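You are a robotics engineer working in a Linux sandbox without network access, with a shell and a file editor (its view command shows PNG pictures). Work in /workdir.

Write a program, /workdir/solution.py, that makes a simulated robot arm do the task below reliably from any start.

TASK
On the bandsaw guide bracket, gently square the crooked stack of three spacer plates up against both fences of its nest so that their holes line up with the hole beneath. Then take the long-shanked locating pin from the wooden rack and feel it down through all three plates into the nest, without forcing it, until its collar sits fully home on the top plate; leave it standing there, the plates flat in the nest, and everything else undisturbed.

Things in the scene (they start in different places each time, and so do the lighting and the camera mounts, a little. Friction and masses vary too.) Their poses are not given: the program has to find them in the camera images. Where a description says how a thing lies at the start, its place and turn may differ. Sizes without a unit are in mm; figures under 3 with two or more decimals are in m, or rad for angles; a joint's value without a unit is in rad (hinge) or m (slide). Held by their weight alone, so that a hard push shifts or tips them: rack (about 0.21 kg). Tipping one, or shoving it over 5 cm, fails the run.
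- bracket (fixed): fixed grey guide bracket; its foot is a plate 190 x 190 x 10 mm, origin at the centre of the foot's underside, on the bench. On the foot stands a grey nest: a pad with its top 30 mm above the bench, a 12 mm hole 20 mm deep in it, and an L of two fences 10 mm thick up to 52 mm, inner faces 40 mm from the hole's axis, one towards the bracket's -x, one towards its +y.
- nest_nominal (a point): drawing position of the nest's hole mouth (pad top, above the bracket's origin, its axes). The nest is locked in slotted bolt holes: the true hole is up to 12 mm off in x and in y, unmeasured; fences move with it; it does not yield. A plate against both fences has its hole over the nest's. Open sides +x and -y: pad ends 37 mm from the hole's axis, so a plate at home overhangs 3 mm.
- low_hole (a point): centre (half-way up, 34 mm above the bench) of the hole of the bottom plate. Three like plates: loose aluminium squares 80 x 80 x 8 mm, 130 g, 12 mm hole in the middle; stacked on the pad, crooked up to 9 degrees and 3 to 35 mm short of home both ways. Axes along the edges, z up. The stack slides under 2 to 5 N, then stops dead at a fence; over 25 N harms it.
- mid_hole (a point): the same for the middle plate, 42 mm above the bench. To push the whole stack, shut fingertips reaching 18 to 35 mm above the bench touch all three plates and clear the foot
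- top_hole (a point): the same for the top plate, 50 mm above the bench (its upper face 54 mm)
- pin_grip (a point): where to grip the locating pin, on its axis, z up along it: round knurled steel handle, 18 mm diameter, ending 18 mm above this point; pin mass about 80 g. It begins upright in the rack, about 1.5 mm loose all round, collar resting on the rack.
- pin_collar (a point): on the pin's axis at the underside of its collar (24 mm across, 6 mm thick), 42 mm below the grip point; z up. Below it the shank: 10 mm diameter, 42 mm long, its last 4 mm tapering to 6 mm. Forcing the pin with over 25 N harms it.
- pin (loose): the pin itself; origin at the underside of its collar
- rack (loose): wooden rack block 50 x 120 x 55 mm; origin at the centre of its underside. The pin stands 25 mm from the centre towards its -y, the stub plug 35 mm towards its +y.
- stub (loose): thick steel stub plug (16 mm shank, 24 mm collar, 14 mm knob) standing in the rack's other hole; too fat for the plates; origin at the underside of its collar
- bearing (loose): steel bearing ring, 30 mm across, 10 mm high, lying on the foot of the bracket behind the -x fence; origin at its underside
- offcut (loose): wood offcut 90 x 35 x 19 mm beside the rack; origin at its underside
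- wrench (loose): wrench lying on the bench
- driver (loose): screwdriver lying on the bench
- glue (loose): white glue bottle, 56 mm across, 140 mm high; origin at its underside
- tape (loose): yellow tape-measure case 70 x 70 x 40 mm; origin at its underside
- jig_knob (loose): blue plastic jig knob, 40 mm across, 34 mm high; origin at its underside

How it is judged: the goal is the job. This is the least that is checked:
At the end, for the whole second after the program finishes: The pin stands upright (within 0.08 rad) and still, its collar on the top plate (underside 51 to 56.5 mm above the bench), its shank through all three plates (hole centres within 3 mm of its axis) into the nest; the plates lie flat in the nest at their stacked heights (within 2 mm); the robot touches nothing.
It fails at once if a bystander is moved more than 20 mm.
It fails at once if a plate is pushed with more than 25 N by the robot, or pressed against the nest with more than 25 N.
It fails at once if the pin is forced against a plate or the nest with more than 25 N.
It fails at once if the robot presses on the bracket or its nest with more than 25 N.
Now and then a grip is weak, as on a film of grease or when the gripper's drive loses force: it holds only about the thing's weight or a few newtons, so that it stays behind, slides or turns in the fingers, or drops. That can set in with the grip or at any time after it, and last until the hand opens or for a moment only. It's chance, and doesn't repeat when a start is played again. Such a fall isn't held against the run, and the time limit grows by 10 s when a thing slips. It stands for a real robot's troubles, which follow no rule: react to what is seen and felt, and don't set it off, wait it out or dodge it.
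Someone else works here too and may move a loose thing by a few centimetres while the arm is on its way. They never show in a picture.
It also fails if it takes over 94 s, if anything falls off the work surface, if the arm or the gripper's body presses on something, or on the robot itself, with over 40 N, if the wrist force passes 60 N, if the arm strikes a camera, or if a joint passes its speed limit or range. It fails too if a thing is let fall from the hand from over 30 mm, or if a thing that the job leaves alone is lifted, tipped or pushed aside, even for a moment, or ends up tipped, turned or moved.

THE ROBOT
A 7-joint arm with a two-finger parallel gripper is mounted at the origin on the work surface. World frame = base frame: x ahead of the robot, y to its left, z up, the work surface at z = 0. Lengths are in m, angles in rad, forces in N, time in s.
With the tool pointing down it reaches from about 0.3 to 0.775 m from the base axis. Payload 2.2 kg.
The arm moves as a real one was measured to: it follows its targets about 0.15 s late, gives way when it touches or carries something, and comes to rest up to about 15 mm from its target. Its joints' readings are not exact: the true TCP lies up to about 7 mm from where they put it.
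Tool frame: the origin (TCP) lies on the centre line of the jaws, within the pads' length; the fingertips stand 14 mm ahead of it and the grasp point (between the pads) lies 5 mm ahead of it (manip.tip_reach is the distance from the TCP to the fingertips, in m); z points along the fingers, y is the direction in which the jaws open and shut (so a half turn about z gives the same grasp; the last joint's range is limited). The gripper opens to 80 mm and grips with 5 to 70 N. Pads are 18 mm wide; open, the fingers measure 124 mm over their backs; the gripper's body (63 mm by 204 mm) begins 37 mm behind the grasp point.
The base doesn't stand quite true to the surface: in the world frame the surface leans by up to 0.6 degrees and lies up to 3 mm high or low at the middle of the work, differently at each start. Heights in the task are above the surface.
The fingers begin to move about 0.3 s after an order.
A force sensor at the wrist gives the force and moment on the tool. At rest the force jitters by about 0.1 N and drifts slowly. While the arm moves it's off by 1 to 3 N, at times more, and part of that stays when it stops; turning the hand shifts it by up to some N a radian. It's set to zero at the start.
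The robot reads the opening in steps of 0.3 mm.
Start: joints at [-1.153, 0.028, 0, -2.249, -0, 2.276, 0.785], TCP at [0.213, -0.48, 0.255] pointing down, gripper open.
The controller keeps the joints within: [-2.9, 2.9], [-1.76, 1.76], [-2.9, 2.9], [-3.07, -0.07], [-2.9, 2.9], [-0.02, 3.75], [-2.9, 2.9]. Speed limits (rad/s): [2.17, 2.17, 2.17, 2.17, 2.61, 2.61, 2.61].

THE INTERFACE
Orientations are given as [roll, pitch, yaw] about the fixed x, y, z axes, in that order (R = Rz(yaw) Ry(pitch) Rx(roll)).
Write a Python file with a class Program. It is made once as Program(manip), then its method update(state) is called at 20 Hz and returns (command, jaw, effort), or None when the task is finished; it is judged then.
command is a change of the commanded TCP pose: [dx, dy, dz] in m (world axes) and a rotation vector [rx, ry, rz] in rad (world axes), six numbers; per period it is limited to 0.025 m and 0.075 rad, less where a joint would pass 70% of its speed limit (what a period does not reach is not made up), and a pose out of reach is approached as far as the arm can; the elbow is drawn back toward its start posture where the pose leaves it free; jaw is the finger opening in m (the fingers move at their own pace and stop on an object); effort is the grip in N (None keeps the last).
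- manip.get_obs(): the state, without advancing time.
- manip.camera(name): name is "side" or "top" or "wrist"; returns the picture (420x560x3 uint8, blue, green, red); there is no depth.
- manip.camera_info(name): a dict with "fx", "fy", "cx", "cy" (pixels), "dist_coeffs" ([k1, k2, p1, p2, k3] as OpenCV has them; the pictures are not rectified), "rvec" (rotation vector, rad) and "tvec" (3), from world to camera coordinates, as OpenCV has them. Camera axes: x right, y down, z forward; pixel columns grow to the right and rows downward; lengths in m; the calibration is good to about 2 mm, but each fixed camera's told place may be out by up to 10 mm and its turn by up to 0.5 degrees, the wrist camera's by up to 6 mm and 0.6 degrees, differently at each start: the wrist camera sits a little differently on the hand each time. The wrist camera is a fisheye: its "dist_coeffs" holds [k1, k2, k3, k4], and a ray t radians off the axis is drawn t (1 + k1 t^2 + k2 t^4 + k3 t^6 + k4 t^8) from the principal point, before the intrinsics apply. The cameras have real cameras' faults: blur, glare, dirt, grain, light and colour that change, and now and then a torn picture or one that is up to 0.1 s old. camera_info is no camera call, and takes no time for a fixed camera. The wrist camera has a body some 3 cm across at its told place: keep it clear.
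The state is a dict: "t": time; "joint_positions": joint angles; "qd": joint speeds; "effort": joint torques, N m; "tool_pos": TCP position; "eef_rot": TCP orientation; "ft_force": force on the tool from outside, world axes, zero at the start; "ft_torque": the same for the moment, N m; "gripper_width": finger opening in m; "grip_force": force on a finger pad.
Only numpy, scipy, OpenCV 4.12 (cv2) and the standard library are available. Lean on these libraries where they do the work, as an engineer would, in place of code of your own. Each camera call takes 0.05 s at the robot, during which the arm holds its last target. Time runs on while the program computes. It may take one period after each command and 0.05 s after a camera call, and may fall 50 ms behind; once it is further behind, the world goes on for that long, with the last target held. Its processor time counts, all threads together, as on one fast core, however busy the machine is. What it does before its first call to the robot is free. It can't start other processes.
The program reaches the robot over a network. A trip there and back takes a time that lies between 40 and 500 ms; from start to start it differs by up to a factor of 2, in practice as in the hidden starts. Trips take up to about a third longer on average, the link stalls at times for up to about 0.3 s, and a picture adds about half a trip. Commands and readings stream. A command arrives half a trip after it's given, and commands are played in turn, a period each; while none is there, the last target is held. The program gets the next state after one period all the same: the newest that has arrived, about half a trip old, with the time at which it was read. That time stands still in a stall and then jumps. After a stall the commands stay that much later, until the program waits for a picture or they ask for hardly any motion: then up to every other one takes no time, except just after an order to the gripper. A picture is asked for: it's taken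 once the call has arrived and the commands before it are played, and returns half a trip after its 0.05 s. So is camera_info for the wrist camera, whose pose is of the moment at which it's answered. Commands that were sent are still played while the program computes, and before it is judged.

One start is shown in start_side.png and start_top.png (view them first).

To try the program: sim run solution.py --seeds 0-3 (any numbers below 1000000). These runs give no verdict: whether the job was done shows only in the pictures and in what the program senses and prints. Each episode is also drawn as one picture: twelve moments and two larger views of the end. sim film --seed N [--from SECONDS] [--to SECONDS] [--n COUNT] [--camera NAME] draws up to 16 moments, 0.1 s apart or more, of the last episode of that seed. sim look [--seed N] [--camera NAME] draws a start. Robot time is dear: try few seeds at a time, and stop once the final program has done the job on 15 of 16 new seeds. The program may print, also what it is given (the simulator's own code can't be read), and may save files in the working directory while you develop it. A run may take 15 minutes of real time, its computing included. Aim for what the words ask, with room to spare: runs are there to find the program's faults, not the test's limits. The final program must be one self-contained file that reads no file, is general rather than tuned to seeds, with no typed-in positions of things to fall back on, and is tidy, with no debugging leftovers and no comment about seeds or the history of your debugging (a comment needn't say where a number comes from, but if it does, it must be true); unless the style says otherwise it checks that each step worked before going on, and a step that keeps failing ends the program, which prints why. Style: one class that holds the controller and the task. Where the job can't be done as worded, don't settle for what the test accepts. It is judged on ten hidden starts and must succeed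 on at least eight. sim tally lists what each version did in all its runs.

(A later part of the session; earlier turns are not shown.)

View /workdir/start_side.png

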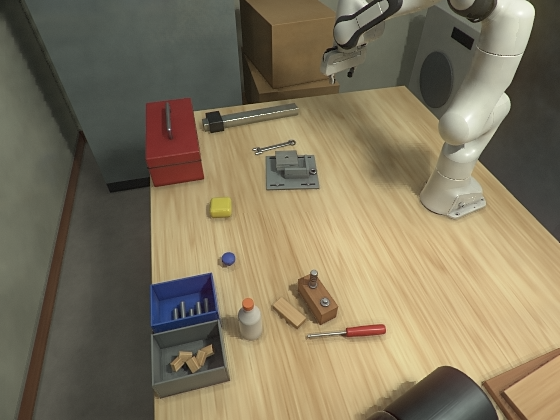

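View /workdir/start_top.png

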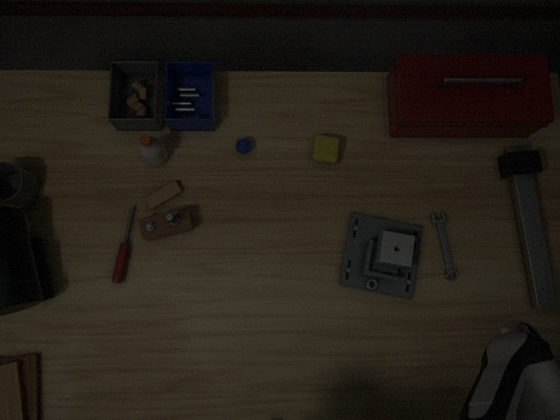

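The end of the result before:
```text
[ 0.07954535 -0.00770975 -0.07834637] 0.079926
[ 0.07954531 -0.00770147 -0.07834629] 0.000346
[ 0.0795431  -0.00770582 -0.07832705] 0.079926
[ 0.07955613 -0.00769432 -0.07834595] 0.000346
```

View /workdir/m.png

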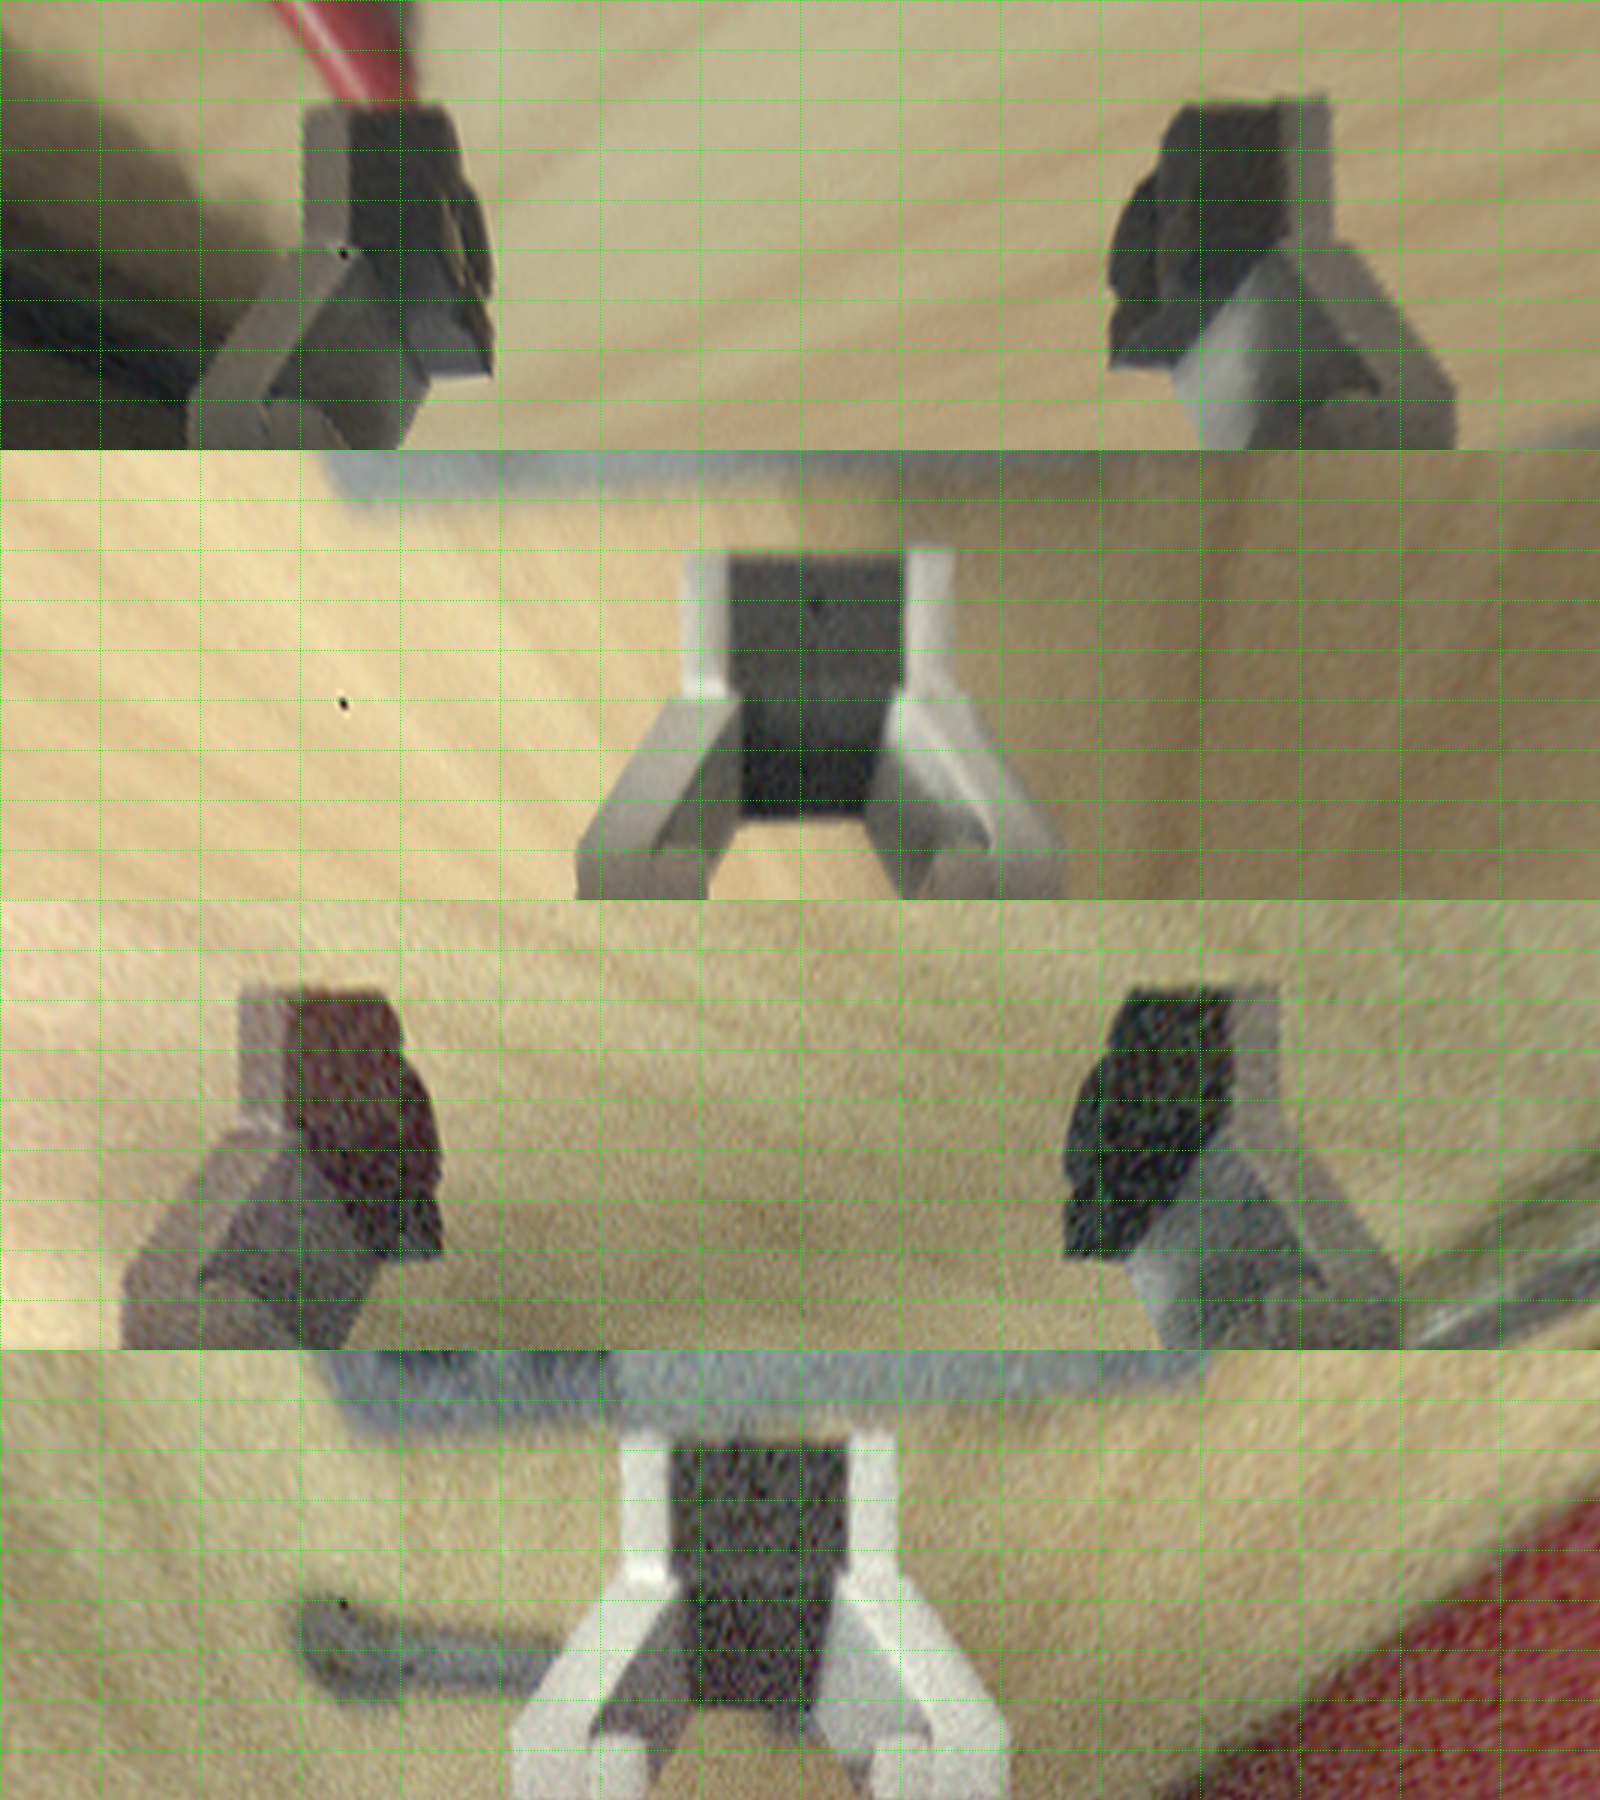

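```bash
cd /workdir; cat > vis.py <<'E'
from itertools import product
from types import SimpleNamespace

import cv2
import numpy as np
from scipy.optimize import minimize
from scipy.spatial.transform import Rotation

MM = 1e-3
UP = np.array([0.0, 0.0, 1.0])

def rz(yaw):
    return Rotation.from_euler("z", yaw).as_matrix()

def make_view(image, info, rot, pos):
    smooth = cv2.GaussianBlur(image.astype(np.float32), (0, 0), 0.8)
    level = np.median(smooth[100:320, 120:440], axis=(0, 1))
    linear = smooth / np.maximum(level, 1.0)
    logs = np.log(linear + 0.1)
    layers = np.dstack([linear.mean(axis=2), logs[..., 0] - logs[..., 2], logs[..., 2] - logs[..., 1]]).astype(np.float32)
    slopes = []
    for plane in (layers, cv2.GaussianBlur(layers, (0, 0), 1.5)):
        slopes.append([cv2.Sobel(plane, -1, i, 1 - i, scale=1 / 8) for i in (1, 0)])
    return SimpleNamespace(info=info, rot=rot, pos=pos, layers=layers, slopes=slopes, image=image)

def project(view, points):
    q = ((points - view.pos) @ view.rot).astype(np.float32)
    x, y, z = q[..., 0], q[..., 1], q[..., 2]
    k = view.info["dist_coeffs"].tolist()
    if len(k) == 4:
        r = np.hypot(x, y) + 1e-9
        t = np.arctan2(r, z)
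        t2 = t * t
        s = t * (1 + t2 * (k[0] + t2 * (k[1] + t2 * (k[2] + t2 * k[3])))) / r
    else:
        s = 1 / z
    return (view.info["fx"] * x * s + view.info["cx"]).astype(np.float32), (view.info["fy"] * y * s + view.info["cy"]).astype(np.float32)

def sample(plane, u, v):
    rows = (len(u), -1)
    out = cv2.remap(plane, u.reshape(rows), v.reshape(rows), cv2.INTER_LINEAR, borderMode=cv2.BORDER_REPLICATE)
    return out.reshape(u.shape + (-1,))

def contrast(view, strokes, coarse=False):
    """strokes (C,G,K,3) -> (C,G,3): layer slope toward the left of the stroke"""
    u, v = project(view, strokes)
    du, dv = np.gradient(u, axis=-1), np.gradient(v, axis=-1)
    length = np.hypot(du, dv) * u.shape[-1] + 1e-9
    gu, gv = view.slopes[coarse]
    return (np.einsum("cgkl,cgk->cgl", sample(gu, u, v), dv / length) - np.einsum("cgkl,cgk->cgl", sample(gv, u, v), du / length))

def strength(slope):
    return np.log1p(np.maximum(slope, 0) / 0.02)

def any_edge(c):
    return strength(np.sqrt(c[..., 0] ** 2 + c[..., 1] ** 2 + 2 * c[..., 2] ** 2))

def line(a, b, pieces=1, n=6):
    return np.linspace(a, b, pieces * n).reshape(pieces, n, 3) * MM

def arcs(r, z, pieces=8, n=6):
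    t = np.linspace(0, 2 * np.pi, pieces * n, endpoint=False)
    return np.stack([r * np.cos(t), r * np.sin(t), np.full_like(t, z)], -1).reshape(pieces, n, 3) * MM

def rectangle(a, b, z, pieces):
    corners = np.array([[a, -b, z], [a, b, z], [-a, b, z], [-a, -b, z], [a, -b, z]], float)
    return np.concatenate([line(0.94 * p + 0.06 * q, 0.06 * p + 0.94 * q, pieces) for p, q in zip(corners, corners[1:])])

def place(strokes, poses):
    """poses (C,4) x y z yaw"""
    turned = strokes.reshape(-1, 3) @ rz(poses[:, 3]).transpose(0, 2, 1)
    return (turned + poses[:, None, :3]).reshape((len(poses),) + strokes.shape)

def grid(centre, spans, steps):
    axes = [c + s * np.arange(-round(w / s), round(w / s) + 1) for c, w, s in zip(centre, spans, steps)]
    return np.stack(np.meshgrid(*axes, indexing="ij"), -1).reshape(-1, len(axes))

def fit(score, candidates, steps):
    values = np.concatenate([score(c, True) for c in np.array_split(candidates, len(candidates) // 1000 + 1)])
    best, steps = candidates[values.argmax()], np.asarray(steps)
    for coarse in (True, False):
        simplex = np.vstack([np.zeros(len(best)), np.eye(len(best))]) * (1.0 if coarse else 0.4)
        found = minimize(lambda d: -score((best + d * steps)[None], coarse)[0], simplex[0], method="Nelder-Mead",
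                         options=dict(initial_simplex=simplex, xatol=0.1 if coarse else 0.03, fatol=1e-2, maxfev=160))
        best = best + found.x * steps
    return best, -found.fun

def fingers(width):
    h = width / MM / 2
    one = np.concatenate([line([8.8, h + 1, 13.6], [8.8, h + 9, 13.6]), line([8.8, h + 14, 12.5], [8.8, h + 14, 0], 2),
        line([9.2, h + 16.3, -3.5], [10.0, h + 24.6, -16], 2), line([-8.8, h + 7, -0.9], [-8.8, h + 1, -0.9]),
        line([-8.8, h, -0.4], [-8.8, h, 7])])
    return np.concatenate([one, one * [1, -1, 1]])

def fit_mount(view, width):
    """view in tool frame"""
    F=fingers(width)
    def score(c, coarse):
        turned = F.reshape(-1, 3) @ Rotation.from_rotvec(c[:, 3:] * view.rot[:, 2]).as_matrix().transpose(0, 2, 1)
        return any_edge(contrast(view, (turned + c[:, None, :3]).reshape((-1,) + F.shape), coarse)).mean(1)
    steps=[2*MM,1.5*MM,2*MM,0.01]
    return fit(score, grid([0,0,0,0],[10*MM,9*MM,10*MM,0],steps),steps),F
def draw(view,strokes,im,z=4,col=(0,255,0)):
    u,v=project(view,strokes)
    for a,b in zip(u.ravel(),v.ravel()): cv2.circle(im,(int(round((a+.5)*z-.5)),int(round((b+.5)*z-.5))),1,col,-1)
def big(view,z=4):
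    im=view.image; return cv2.resize(np.clip(im*(130/np.median(im[100:320,120:440])),0,255).astype('u1'),None,fx=z,fy=z,interpolation=cv2.INTER_CUBIC)
E
cat > a5.py <<'E'
import pickle,glob,time
from vis import *
np.set_printoptions(precision=2,suppress=True,linewidth=200)
D=pickle.load(open(sorted(glob.glob('d/p0*'))[0],'rb')); info=D['wrist'][1]; o=D['obs']; Rt=Rotation.from_euler('xyz',o['eef_rot']).as_matrix()
Rc=Rotation.from_rotvec(info['rvec']).as_matrix(); mr=Rt.T@Rc.T; mp=Rt.T@(-Rc.T@info['tvec']-o['tool_pos'])
out=[];A=[]
for f in sorted(glob.glob('wr/*')):
    t=time.time(); v=make_view(cv2.imread(f),info,mr,mp); (c,s),F=fit_mount(v,.08); print(f,c*1e3,s,time.time()-t); A.append(c)
    im=big(v); draw(v,F@Rotation.from_rotvec(c[3]*mr[:,2]).as_matrix().T+c[:3],im); out.append(im[1000:1300,680:1700])
print(np.mean(A,0)*1e3,np.std(A,0)*1e3)
cv2.imwrite('m.png',np.vstack([np.hstack(out[k:k+2]) for k in range(0,10,2)]))
E
python3 a5.py
```

View /workdir/m.png

```text
wr/000.png [-2.93  2.14 -5.06 -6.3 ] 2.228166103363037 0.0937507152557373
wr/001.png [-2.06 -4.12 -4.32 -4.47] 2.4443745613098145 0.09306955337524414
wr/002.png [-4.38  0.56 -2.92  7.34] 2.0617763996124268 0.06401324272155762
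wr/003.png [ 0.83  0.03 -5.8  -5.61] 2.0750296115875244 0.05823373794555664
wr/004.png [ 0.88  0.15  1.49 -3.19] 2.3941614627838135 0.06415891647338867
wr/005.png [ 3.93  1.39 -0.63  6.41] 2.135780096054077 0.05338287353515625
wr/006.png [ 0.39  1.88 -7.2  -1.89] 2.2018368244171143 0.06051325798034668
wr/007.png [ 0.26 -1.65 -4.71 -2.26] 2.2551116943359375 0.060887813568115234
wr/008.png [-1.26 -2.38 -4.58  8.51] 2.0950777530670166 0.06202220916748047
wr/009.png [-0.06  2.34 -4.91  2.32] 2.0505666732788086 0.055938005447387695
wr/010.png [-3.72 -3.67 -0.59 -3.74] 2.5579257011413574 0.06480216979980469
wr/011.png [-4.71  1.37 -1.81  7.74] 2.350672960281372 0.11815857887268066
wr/012.png [ 2.44 -0.3  -6.79  2.51] 2.1586947441101074 0.15493464469909668
wr/013.png [-0.16  2.68 -5.82  3.99] 2.168978452682495 0.15056300163269043
wr/014.png [-2.58  1.3  -4.39  0.47] 2.019745111465454 0.14445090293884277
wr/015.png [ 1.77 -5.4  -6.92  0.71] 2.1429736614227295 0.14969182014465332
wr/016.png [-2.61 -1.2  -6.84  3.49] 2.0245110988616943 0.11285805702209473
wr/017.png [ 3.87 -1.16 -6.71  9.66] 2.1911046504974365 0.12546825408935547
wr/018.png [-3.05  0.77 -7.43  6.84] 1.8883869647979736 0.1677548885345459
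wr/019.png [-1.77 -3.08 -3.4   9.5 ] 2.060948610305786 0.1548616886138916
wr/020.png [ 0.8   0.25 -5.25 -2.54] 2.3099722862243652 0.15388774871826172
wr/021.png [ 2.07 -0.02 -4.6   5.46] 2.2662274837493896 0.15029096603393555
wr/022.png [-2.44  0.67 -1.43 -2.29] 2.2763733863830566 0.1531543731689453
wr/023.png [-0.68  0.39 -8.04  8.06] 1.9883910417556763 0.15260744094848633
[-0.63 -0.29 -4.53  2.11] [2.4  2.1  2.42 5.09]
```

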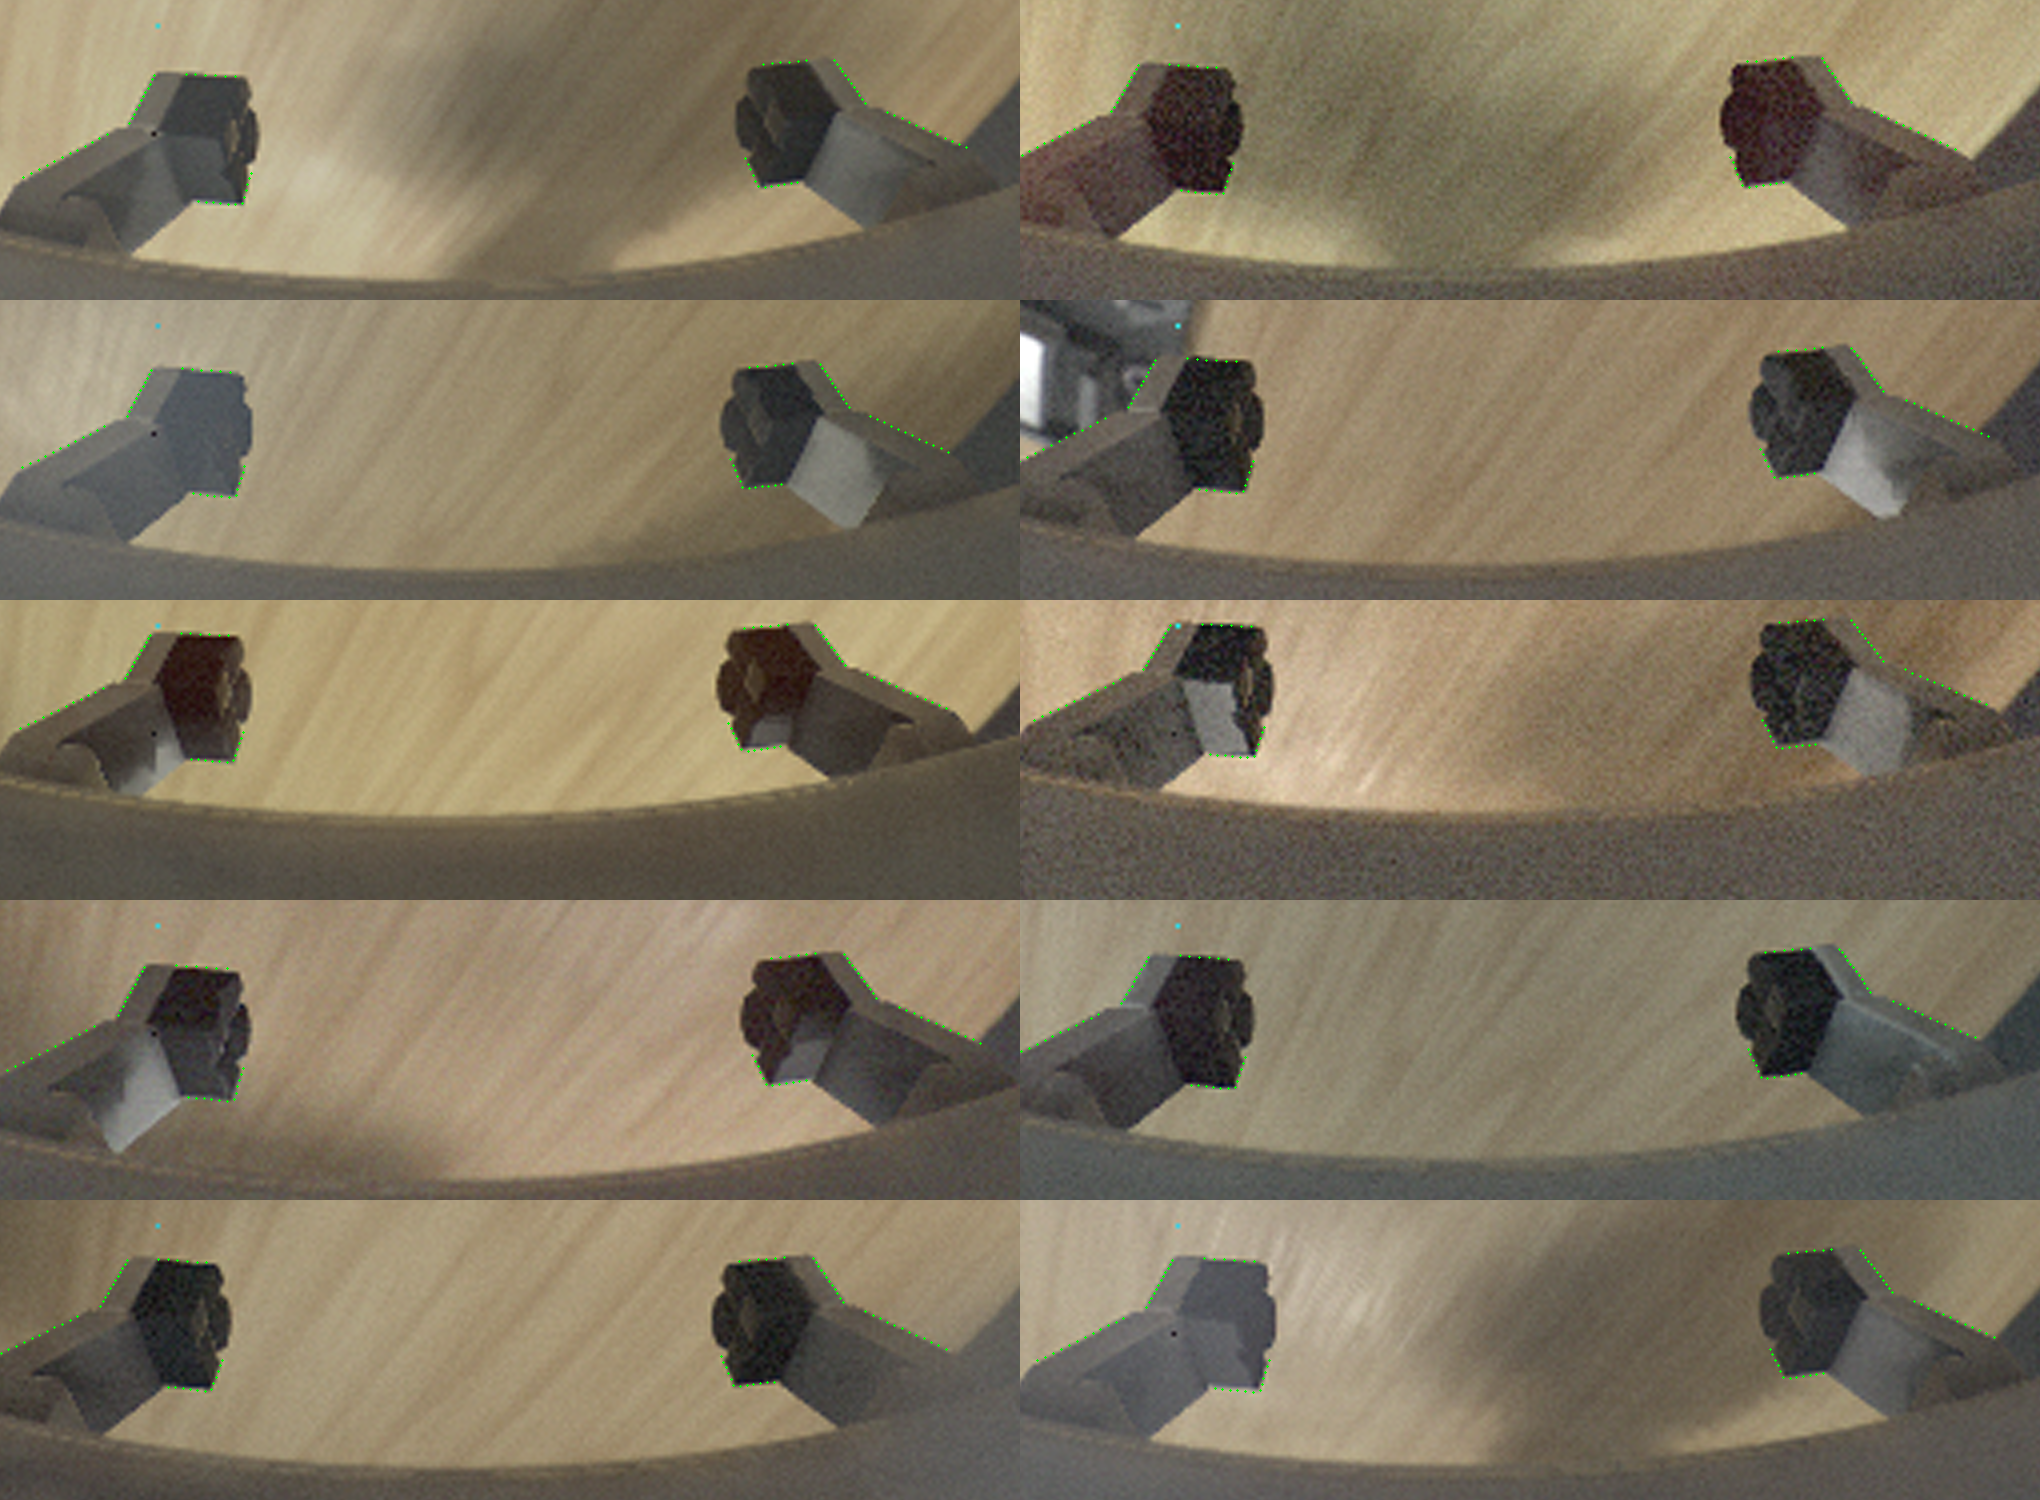

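```bash
cd /workdir; cat >> vis.py <<'E'

def mount_from(c,mr,mp):
    T=Rotation.from_rotvec(c[3]*mr[:,2]).as_matrix()
    return T.T@mr, T.T@(mp-c[:3])
FOOT=rectangle(95,95,10,4)
PLATE=np.concatenate([rectangle(40,40,54,3),arcs(6,54,6)])
FENCE=np.concatenate([line([-40,38,52],[-40,-34,52],3),line([34,40,52],[-38,40,52],3),line([-50,48,52],[-50,-34,52],3),line([34,50,52],[-48,50,52],3)])
RACK=rectangle(25,60,55,3)
def fit_foot(view,guess,span=24*MM):
    def score(c,coarse): return strength(contrast(view,place(FOOT,c),coarse)[...,1]).mean(1)
    st=[4*MM,4*MM,7*MM,.035]
    return fit(score,grid(guess,[span,span,7*MM,.07],st),st)
def plate_score(view,c,coarse):
    k=contrast(view,place(PLATE,c),coarse)
    return .6*any_edge(k[:,:12]).mean(1)+.4*strength(-k[:,12:,0]).mean(1)
def fit_plate(view,foot):
    st=[2.5*MM,2.5*MM,2*MM,.06]
    g=grid([.017,-.017,0,0],[.036,.036,0,.18],st); g[:,:3]=g[:,:3]@rz(foot[3]).T; g+=foot
    return fit(lambda c,k: plate_score(view,c,k)-.02*((c[:,2]-foot[2])/(2*MM))**2,g,st)
def fit_nest(view,foot):
    P=lambda c: foot+np.c_[c@rz(foot[3]).T[:2],c[:,0]*0]
    def score(c,coarse):
        e=any_edge(contrast(view,place(FENCE,P(c)),coarse)); return e.mean(1)
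    st=[MM,MM]
    c,s=fit(score,grid([0,0],[.013,.013],st),st); return P(c[None])[0],s
def fit_rack(view,guess,span=40*MM):
    def score(c,coarse): return strength(contrast(view,place(RACK,c),coarse)[...,2]*2).mean(1)
    st=[4*MM,4*MM,4*MM,.08]
    return fit(score,grid(guess,[span,span,0,.24],st),st)
E
cat > a6.py <<'E'
import pickle,glob,time,vis0
from vis import *
np.set_printoptions(precision=1,suppress=True,linewidth=200)
out=[]
for n,f in enumerate(sorted(glob.glob('d/p1*'))):
    log,pics=pickle.load(open(f,'rb')); b,r=vis0.detect(pics[0][1],pics[0][2])
    _,im,info,_,o=pics[1]; Rt=Rotation.from_euler('xyz',o['eef_rot']).as_matrix()
    Rc=Rotation.from_rotvec(info['rvec']).as_matrix(); mr=Rt.T@Rc.T; mp=Rt.T@(-Rc.T@info['tvec']-o['tool_pos'])
    for k in (6,5,1): (c,s),F=fit_mount(make_view(pics[k][1],info,mr,mp),.08); print('mount',c*1e3,s)
    mr,mp=mount_from(c,mr,mp)
    for tag,im,_,_,o in pics[1:]:
        Rt=Rotation.from_euler('xyz',o['eef_rot']).as_matrix(); v=make_view(im,info,Rt@mr,Rt@mp+o['tool_pos']); B=big(v); t=time.time()
        if tag[0]=='b':
            ft,s=fit_foot(v,[b[1],b[2],0,b[3]]); pl,s2=fit_plate(v,ft); ne,s3=fit_nest(v,ft)
            print(tag,ft*1e3,'%.2f'%s,pl*1e3,'%.2f'%s2,ne*1e3,'%.2f'%s3,'%.2f'%(time.time()-t))
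            draw(v,place(FOOT,ft[None]),B); draw(v,place(PLATE,pl[None]),B,col=(0,0,255)); draw(v,place(FENCE,ne[None]),B,col=(255,255,0))
        else:
            ft,s=fit_rack(v,[r[1],r[2],0,r[3]]); print(tag,ft*1e3,'%.2f'%s,time.time()-t); draw(v,place(RACK,ft[None]),B)
        if tag in('b0','b2','r1'): out.append(B[440:1140,800:1520])
cv2.imwrite('m.png',np.vstack([np.hstack(out[k:k+3]) for k in range(0,6,3)]))
E
python3 a6.py
```

View /workdir/m.png

```text
mount [-3.4  2.2 -4.6 -6.1] 1.9960838556289673
mount [-3.6  2.1 -4.5 -6.5] 2.0549657344818115
mount [-3.4  2.1 -4.7 -5.9] 2.16658091545105
b0 [ 532.5  247.6    1.2 -387.3] 1.65 [ 545.2  234.8    3.  -383.2] 2.35 [ 545.1  236.4    1.2 -387.3] 1.88 0.16
b1 [ 531.5  249.2    1.1 -385.1] 1.49 [ 545.3  235.9    4.3 -374.3] 1.85 [ 543.1  237.8    1.1 -385.1] 1.79 0.19
b2 [ 529.8  247.9    0.8 -382.2] 1.61 [ 543.8  235.5    2.7 -370.8] 2.11 [ 541.1  251.8    0.8 -382.2] 1.31 0.18
b3 [ 530.7  249.7    1.6 -388.1] 1.37 [ 544.3  236.3    4.7 -376.2] 2.50 [ 541.5  241.2    1.6 -388.1] 2.09 0.19
r0 [ 466.7 -121.5    1.1  570.2] 1.35 0.05654191970825195
r1 [ 467.9 -120.2    1.4  554.4] 1.22 0.05356264114379883
mount [-2.7 -4.  -3.6 -4. ] 2.2314531803131104
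mount [-2.6 -4.  -3.8 -3. ] 2.3401544094085693
mount [-2.6 -4.  -3.8 -3. ] 1.9751580953598022
b0 [ 533.4 -280.4   -2.9  365.8] 1.75 [ 551.8 -292.7   -1.7  396.2] 2.30 [ 520.2 -277.7   -2.9  365.8] 1.41 0.18
b1 [ 534.9 -278.5   -2.5  367.8] 1.66 [ 553.  -290.4   -0.4  397.3] 1.67 [ 521.  -275.6   -2.5  367.8] 1.55 0.19
b2 [ 534.2 -280.3   -3.1  366.3] 1.63 [ 553.1 -292.1   -2.1  395.3] 1.83 [ 521.2 -276.7   -3.1  366.3] 1.34 0.20
b3 [ 534.7 -277.9   -2.1  365.9] 1.43 [ 553.1 -290.1   -0.1  393.9] 2.09 [ 522.1 -275.    -2.1  365.9] 1.39 0.19
r0 [531.6 263.3  -1.1  14.5] 1.57 0.056427955627441406
r1 [530.9 265.   -1.1  20. ] 1.55 0.05466508865356445
```

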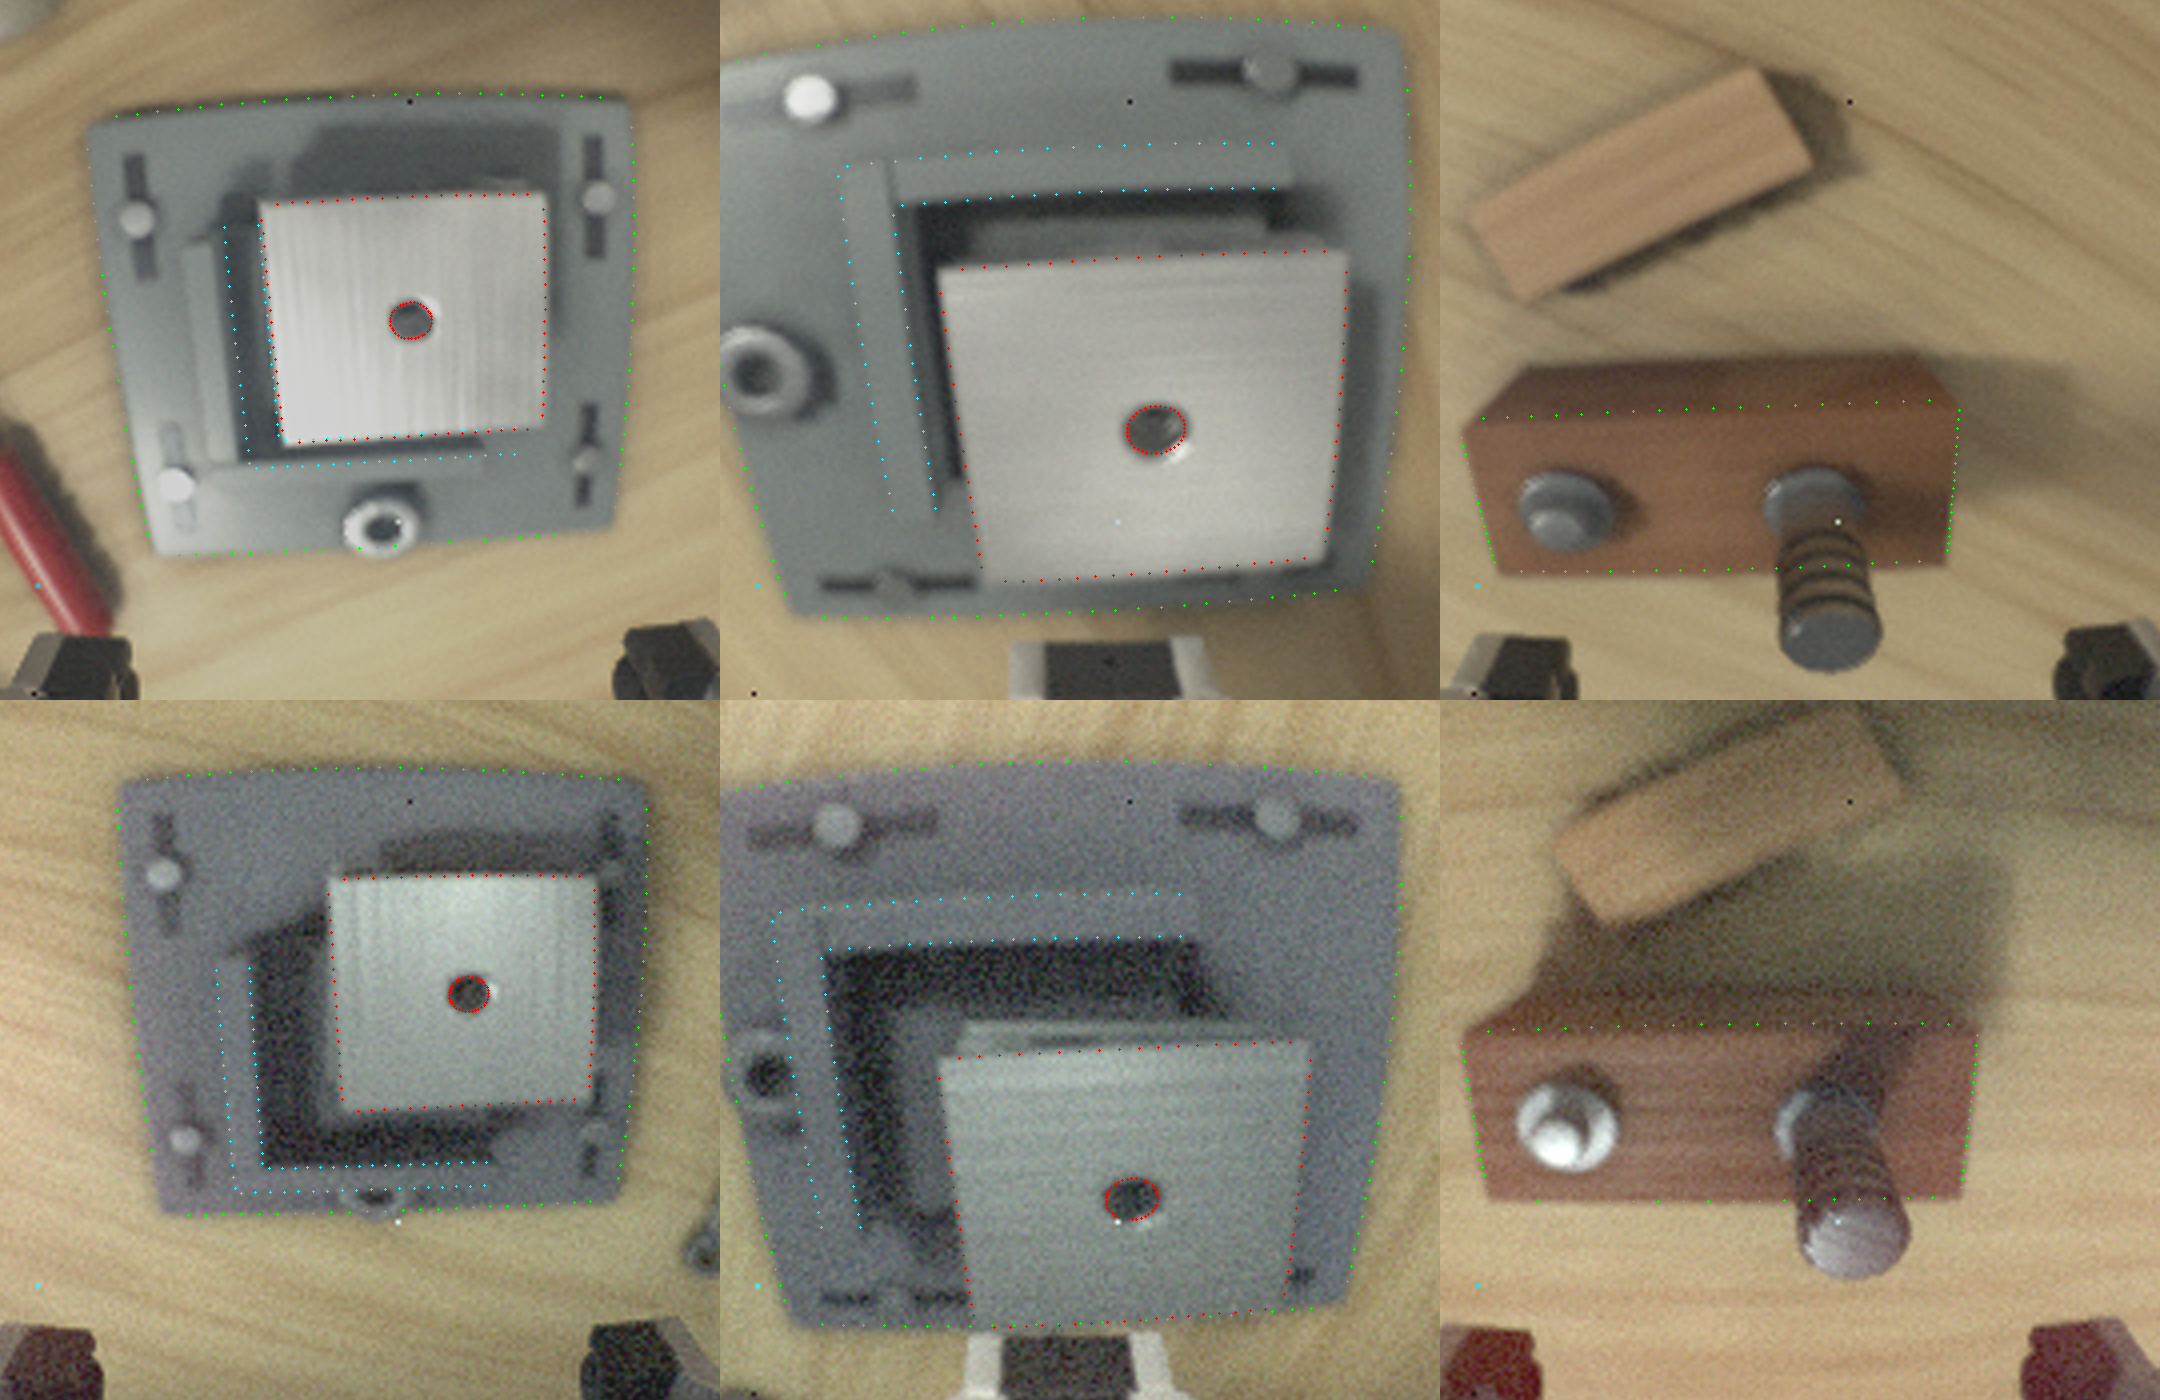

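```bash
cd /workdir; cat > a7.py <<'E'
import pickle,glob,numpy as np,cv2
from scipy.spatial.transform import Rotation as R
np.set_printoptions(precision=1,suppress=True,linewidth=200)
DH=[(0,.333,0),(0,0,-1),(0,.316,1),(.0825,0,1),(-.0825,.384,-1),(0,0,1),(.088,0,1)]
def jac(q):
    Rm=np.eye(3);p=np.zeros(3);ax=[];og=[]
    for (a,d,al),qi in zip(DH,q):
        p=p+Rm[:,0]*a; Rm=Rm@R.from_euler('XZ',[al*np.pi/2,qi]).as_matrix(); p=p+Rm[:,2]*d; ax.append(Rm[:,2]); og.append(p)
    tcp=p+Rm[:,2]*(.107+.0984)
    return np.vstack([np.cross(ax,tcp-np.array(og)).T,np.array(ax).T]),tcp
def plot(series,H=200,W=1900,lim=25):
    im=np.full((H,W,3),255,'u1'); cv2.line(im,(0,H//2),(W,H//2),(200,200,200))
    for k in (-10,10): cv2.line(im,(0,int(H/2+k/lim*H/2)),(W,int(H/2+k/lim*H/2)),(230,230,230))
    for s,c in zip(series,[(255,0,0),(0,0,255),(0,160,0)]):
        cv2.polylines(im,[np.c_[np.linspace(0,W,len(s)),H/2-np.clip(s,-lim,lim)/lim*H/2].astype('i4')],False,c,1)
    return im
if __name__=='__main__':
  out=[]
  for n,f in enumerate(sorted(glob.glob('d/p1*'))):
    log,pics=pickle.load(open(f,'rb')); E=[];V=[]
    for i,(st,p,r) in enumerate(log):
        _,p,r=log[max(i-4,0)]
        J,t=jac(st['joint_positions'])
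        if i==100: print((t-st['tool_pos'])*1e3,st['joint_positions'])
        e=np.r_[p-st['tool_pos'],(R.from_rotvec(r)*R.from_euler('xyz',st['eef_rot']).inv()).as_rotvec()]
        E.append(np.linalg.pinv(J)@e); V.append(st['qd'])
    E=np.array(E)*1e3;V=np.array(V)*300
    out+=[plot([E[:,j],V[:,j]],H=130) for j in range(7)]
  cv2.imwrite('m.png',np.vstack(out))
E
python3 a7.py
```

View /workdir/m.png

```text
[0.  0.  0.2] [ 0.3  0.4  0.2 -2.1 -0.1  2.5  1.8]
[ 0.  -0.   0.2] [-0.6  0.4  0.1 -2.1 -0.1  2.5  0. ]
```

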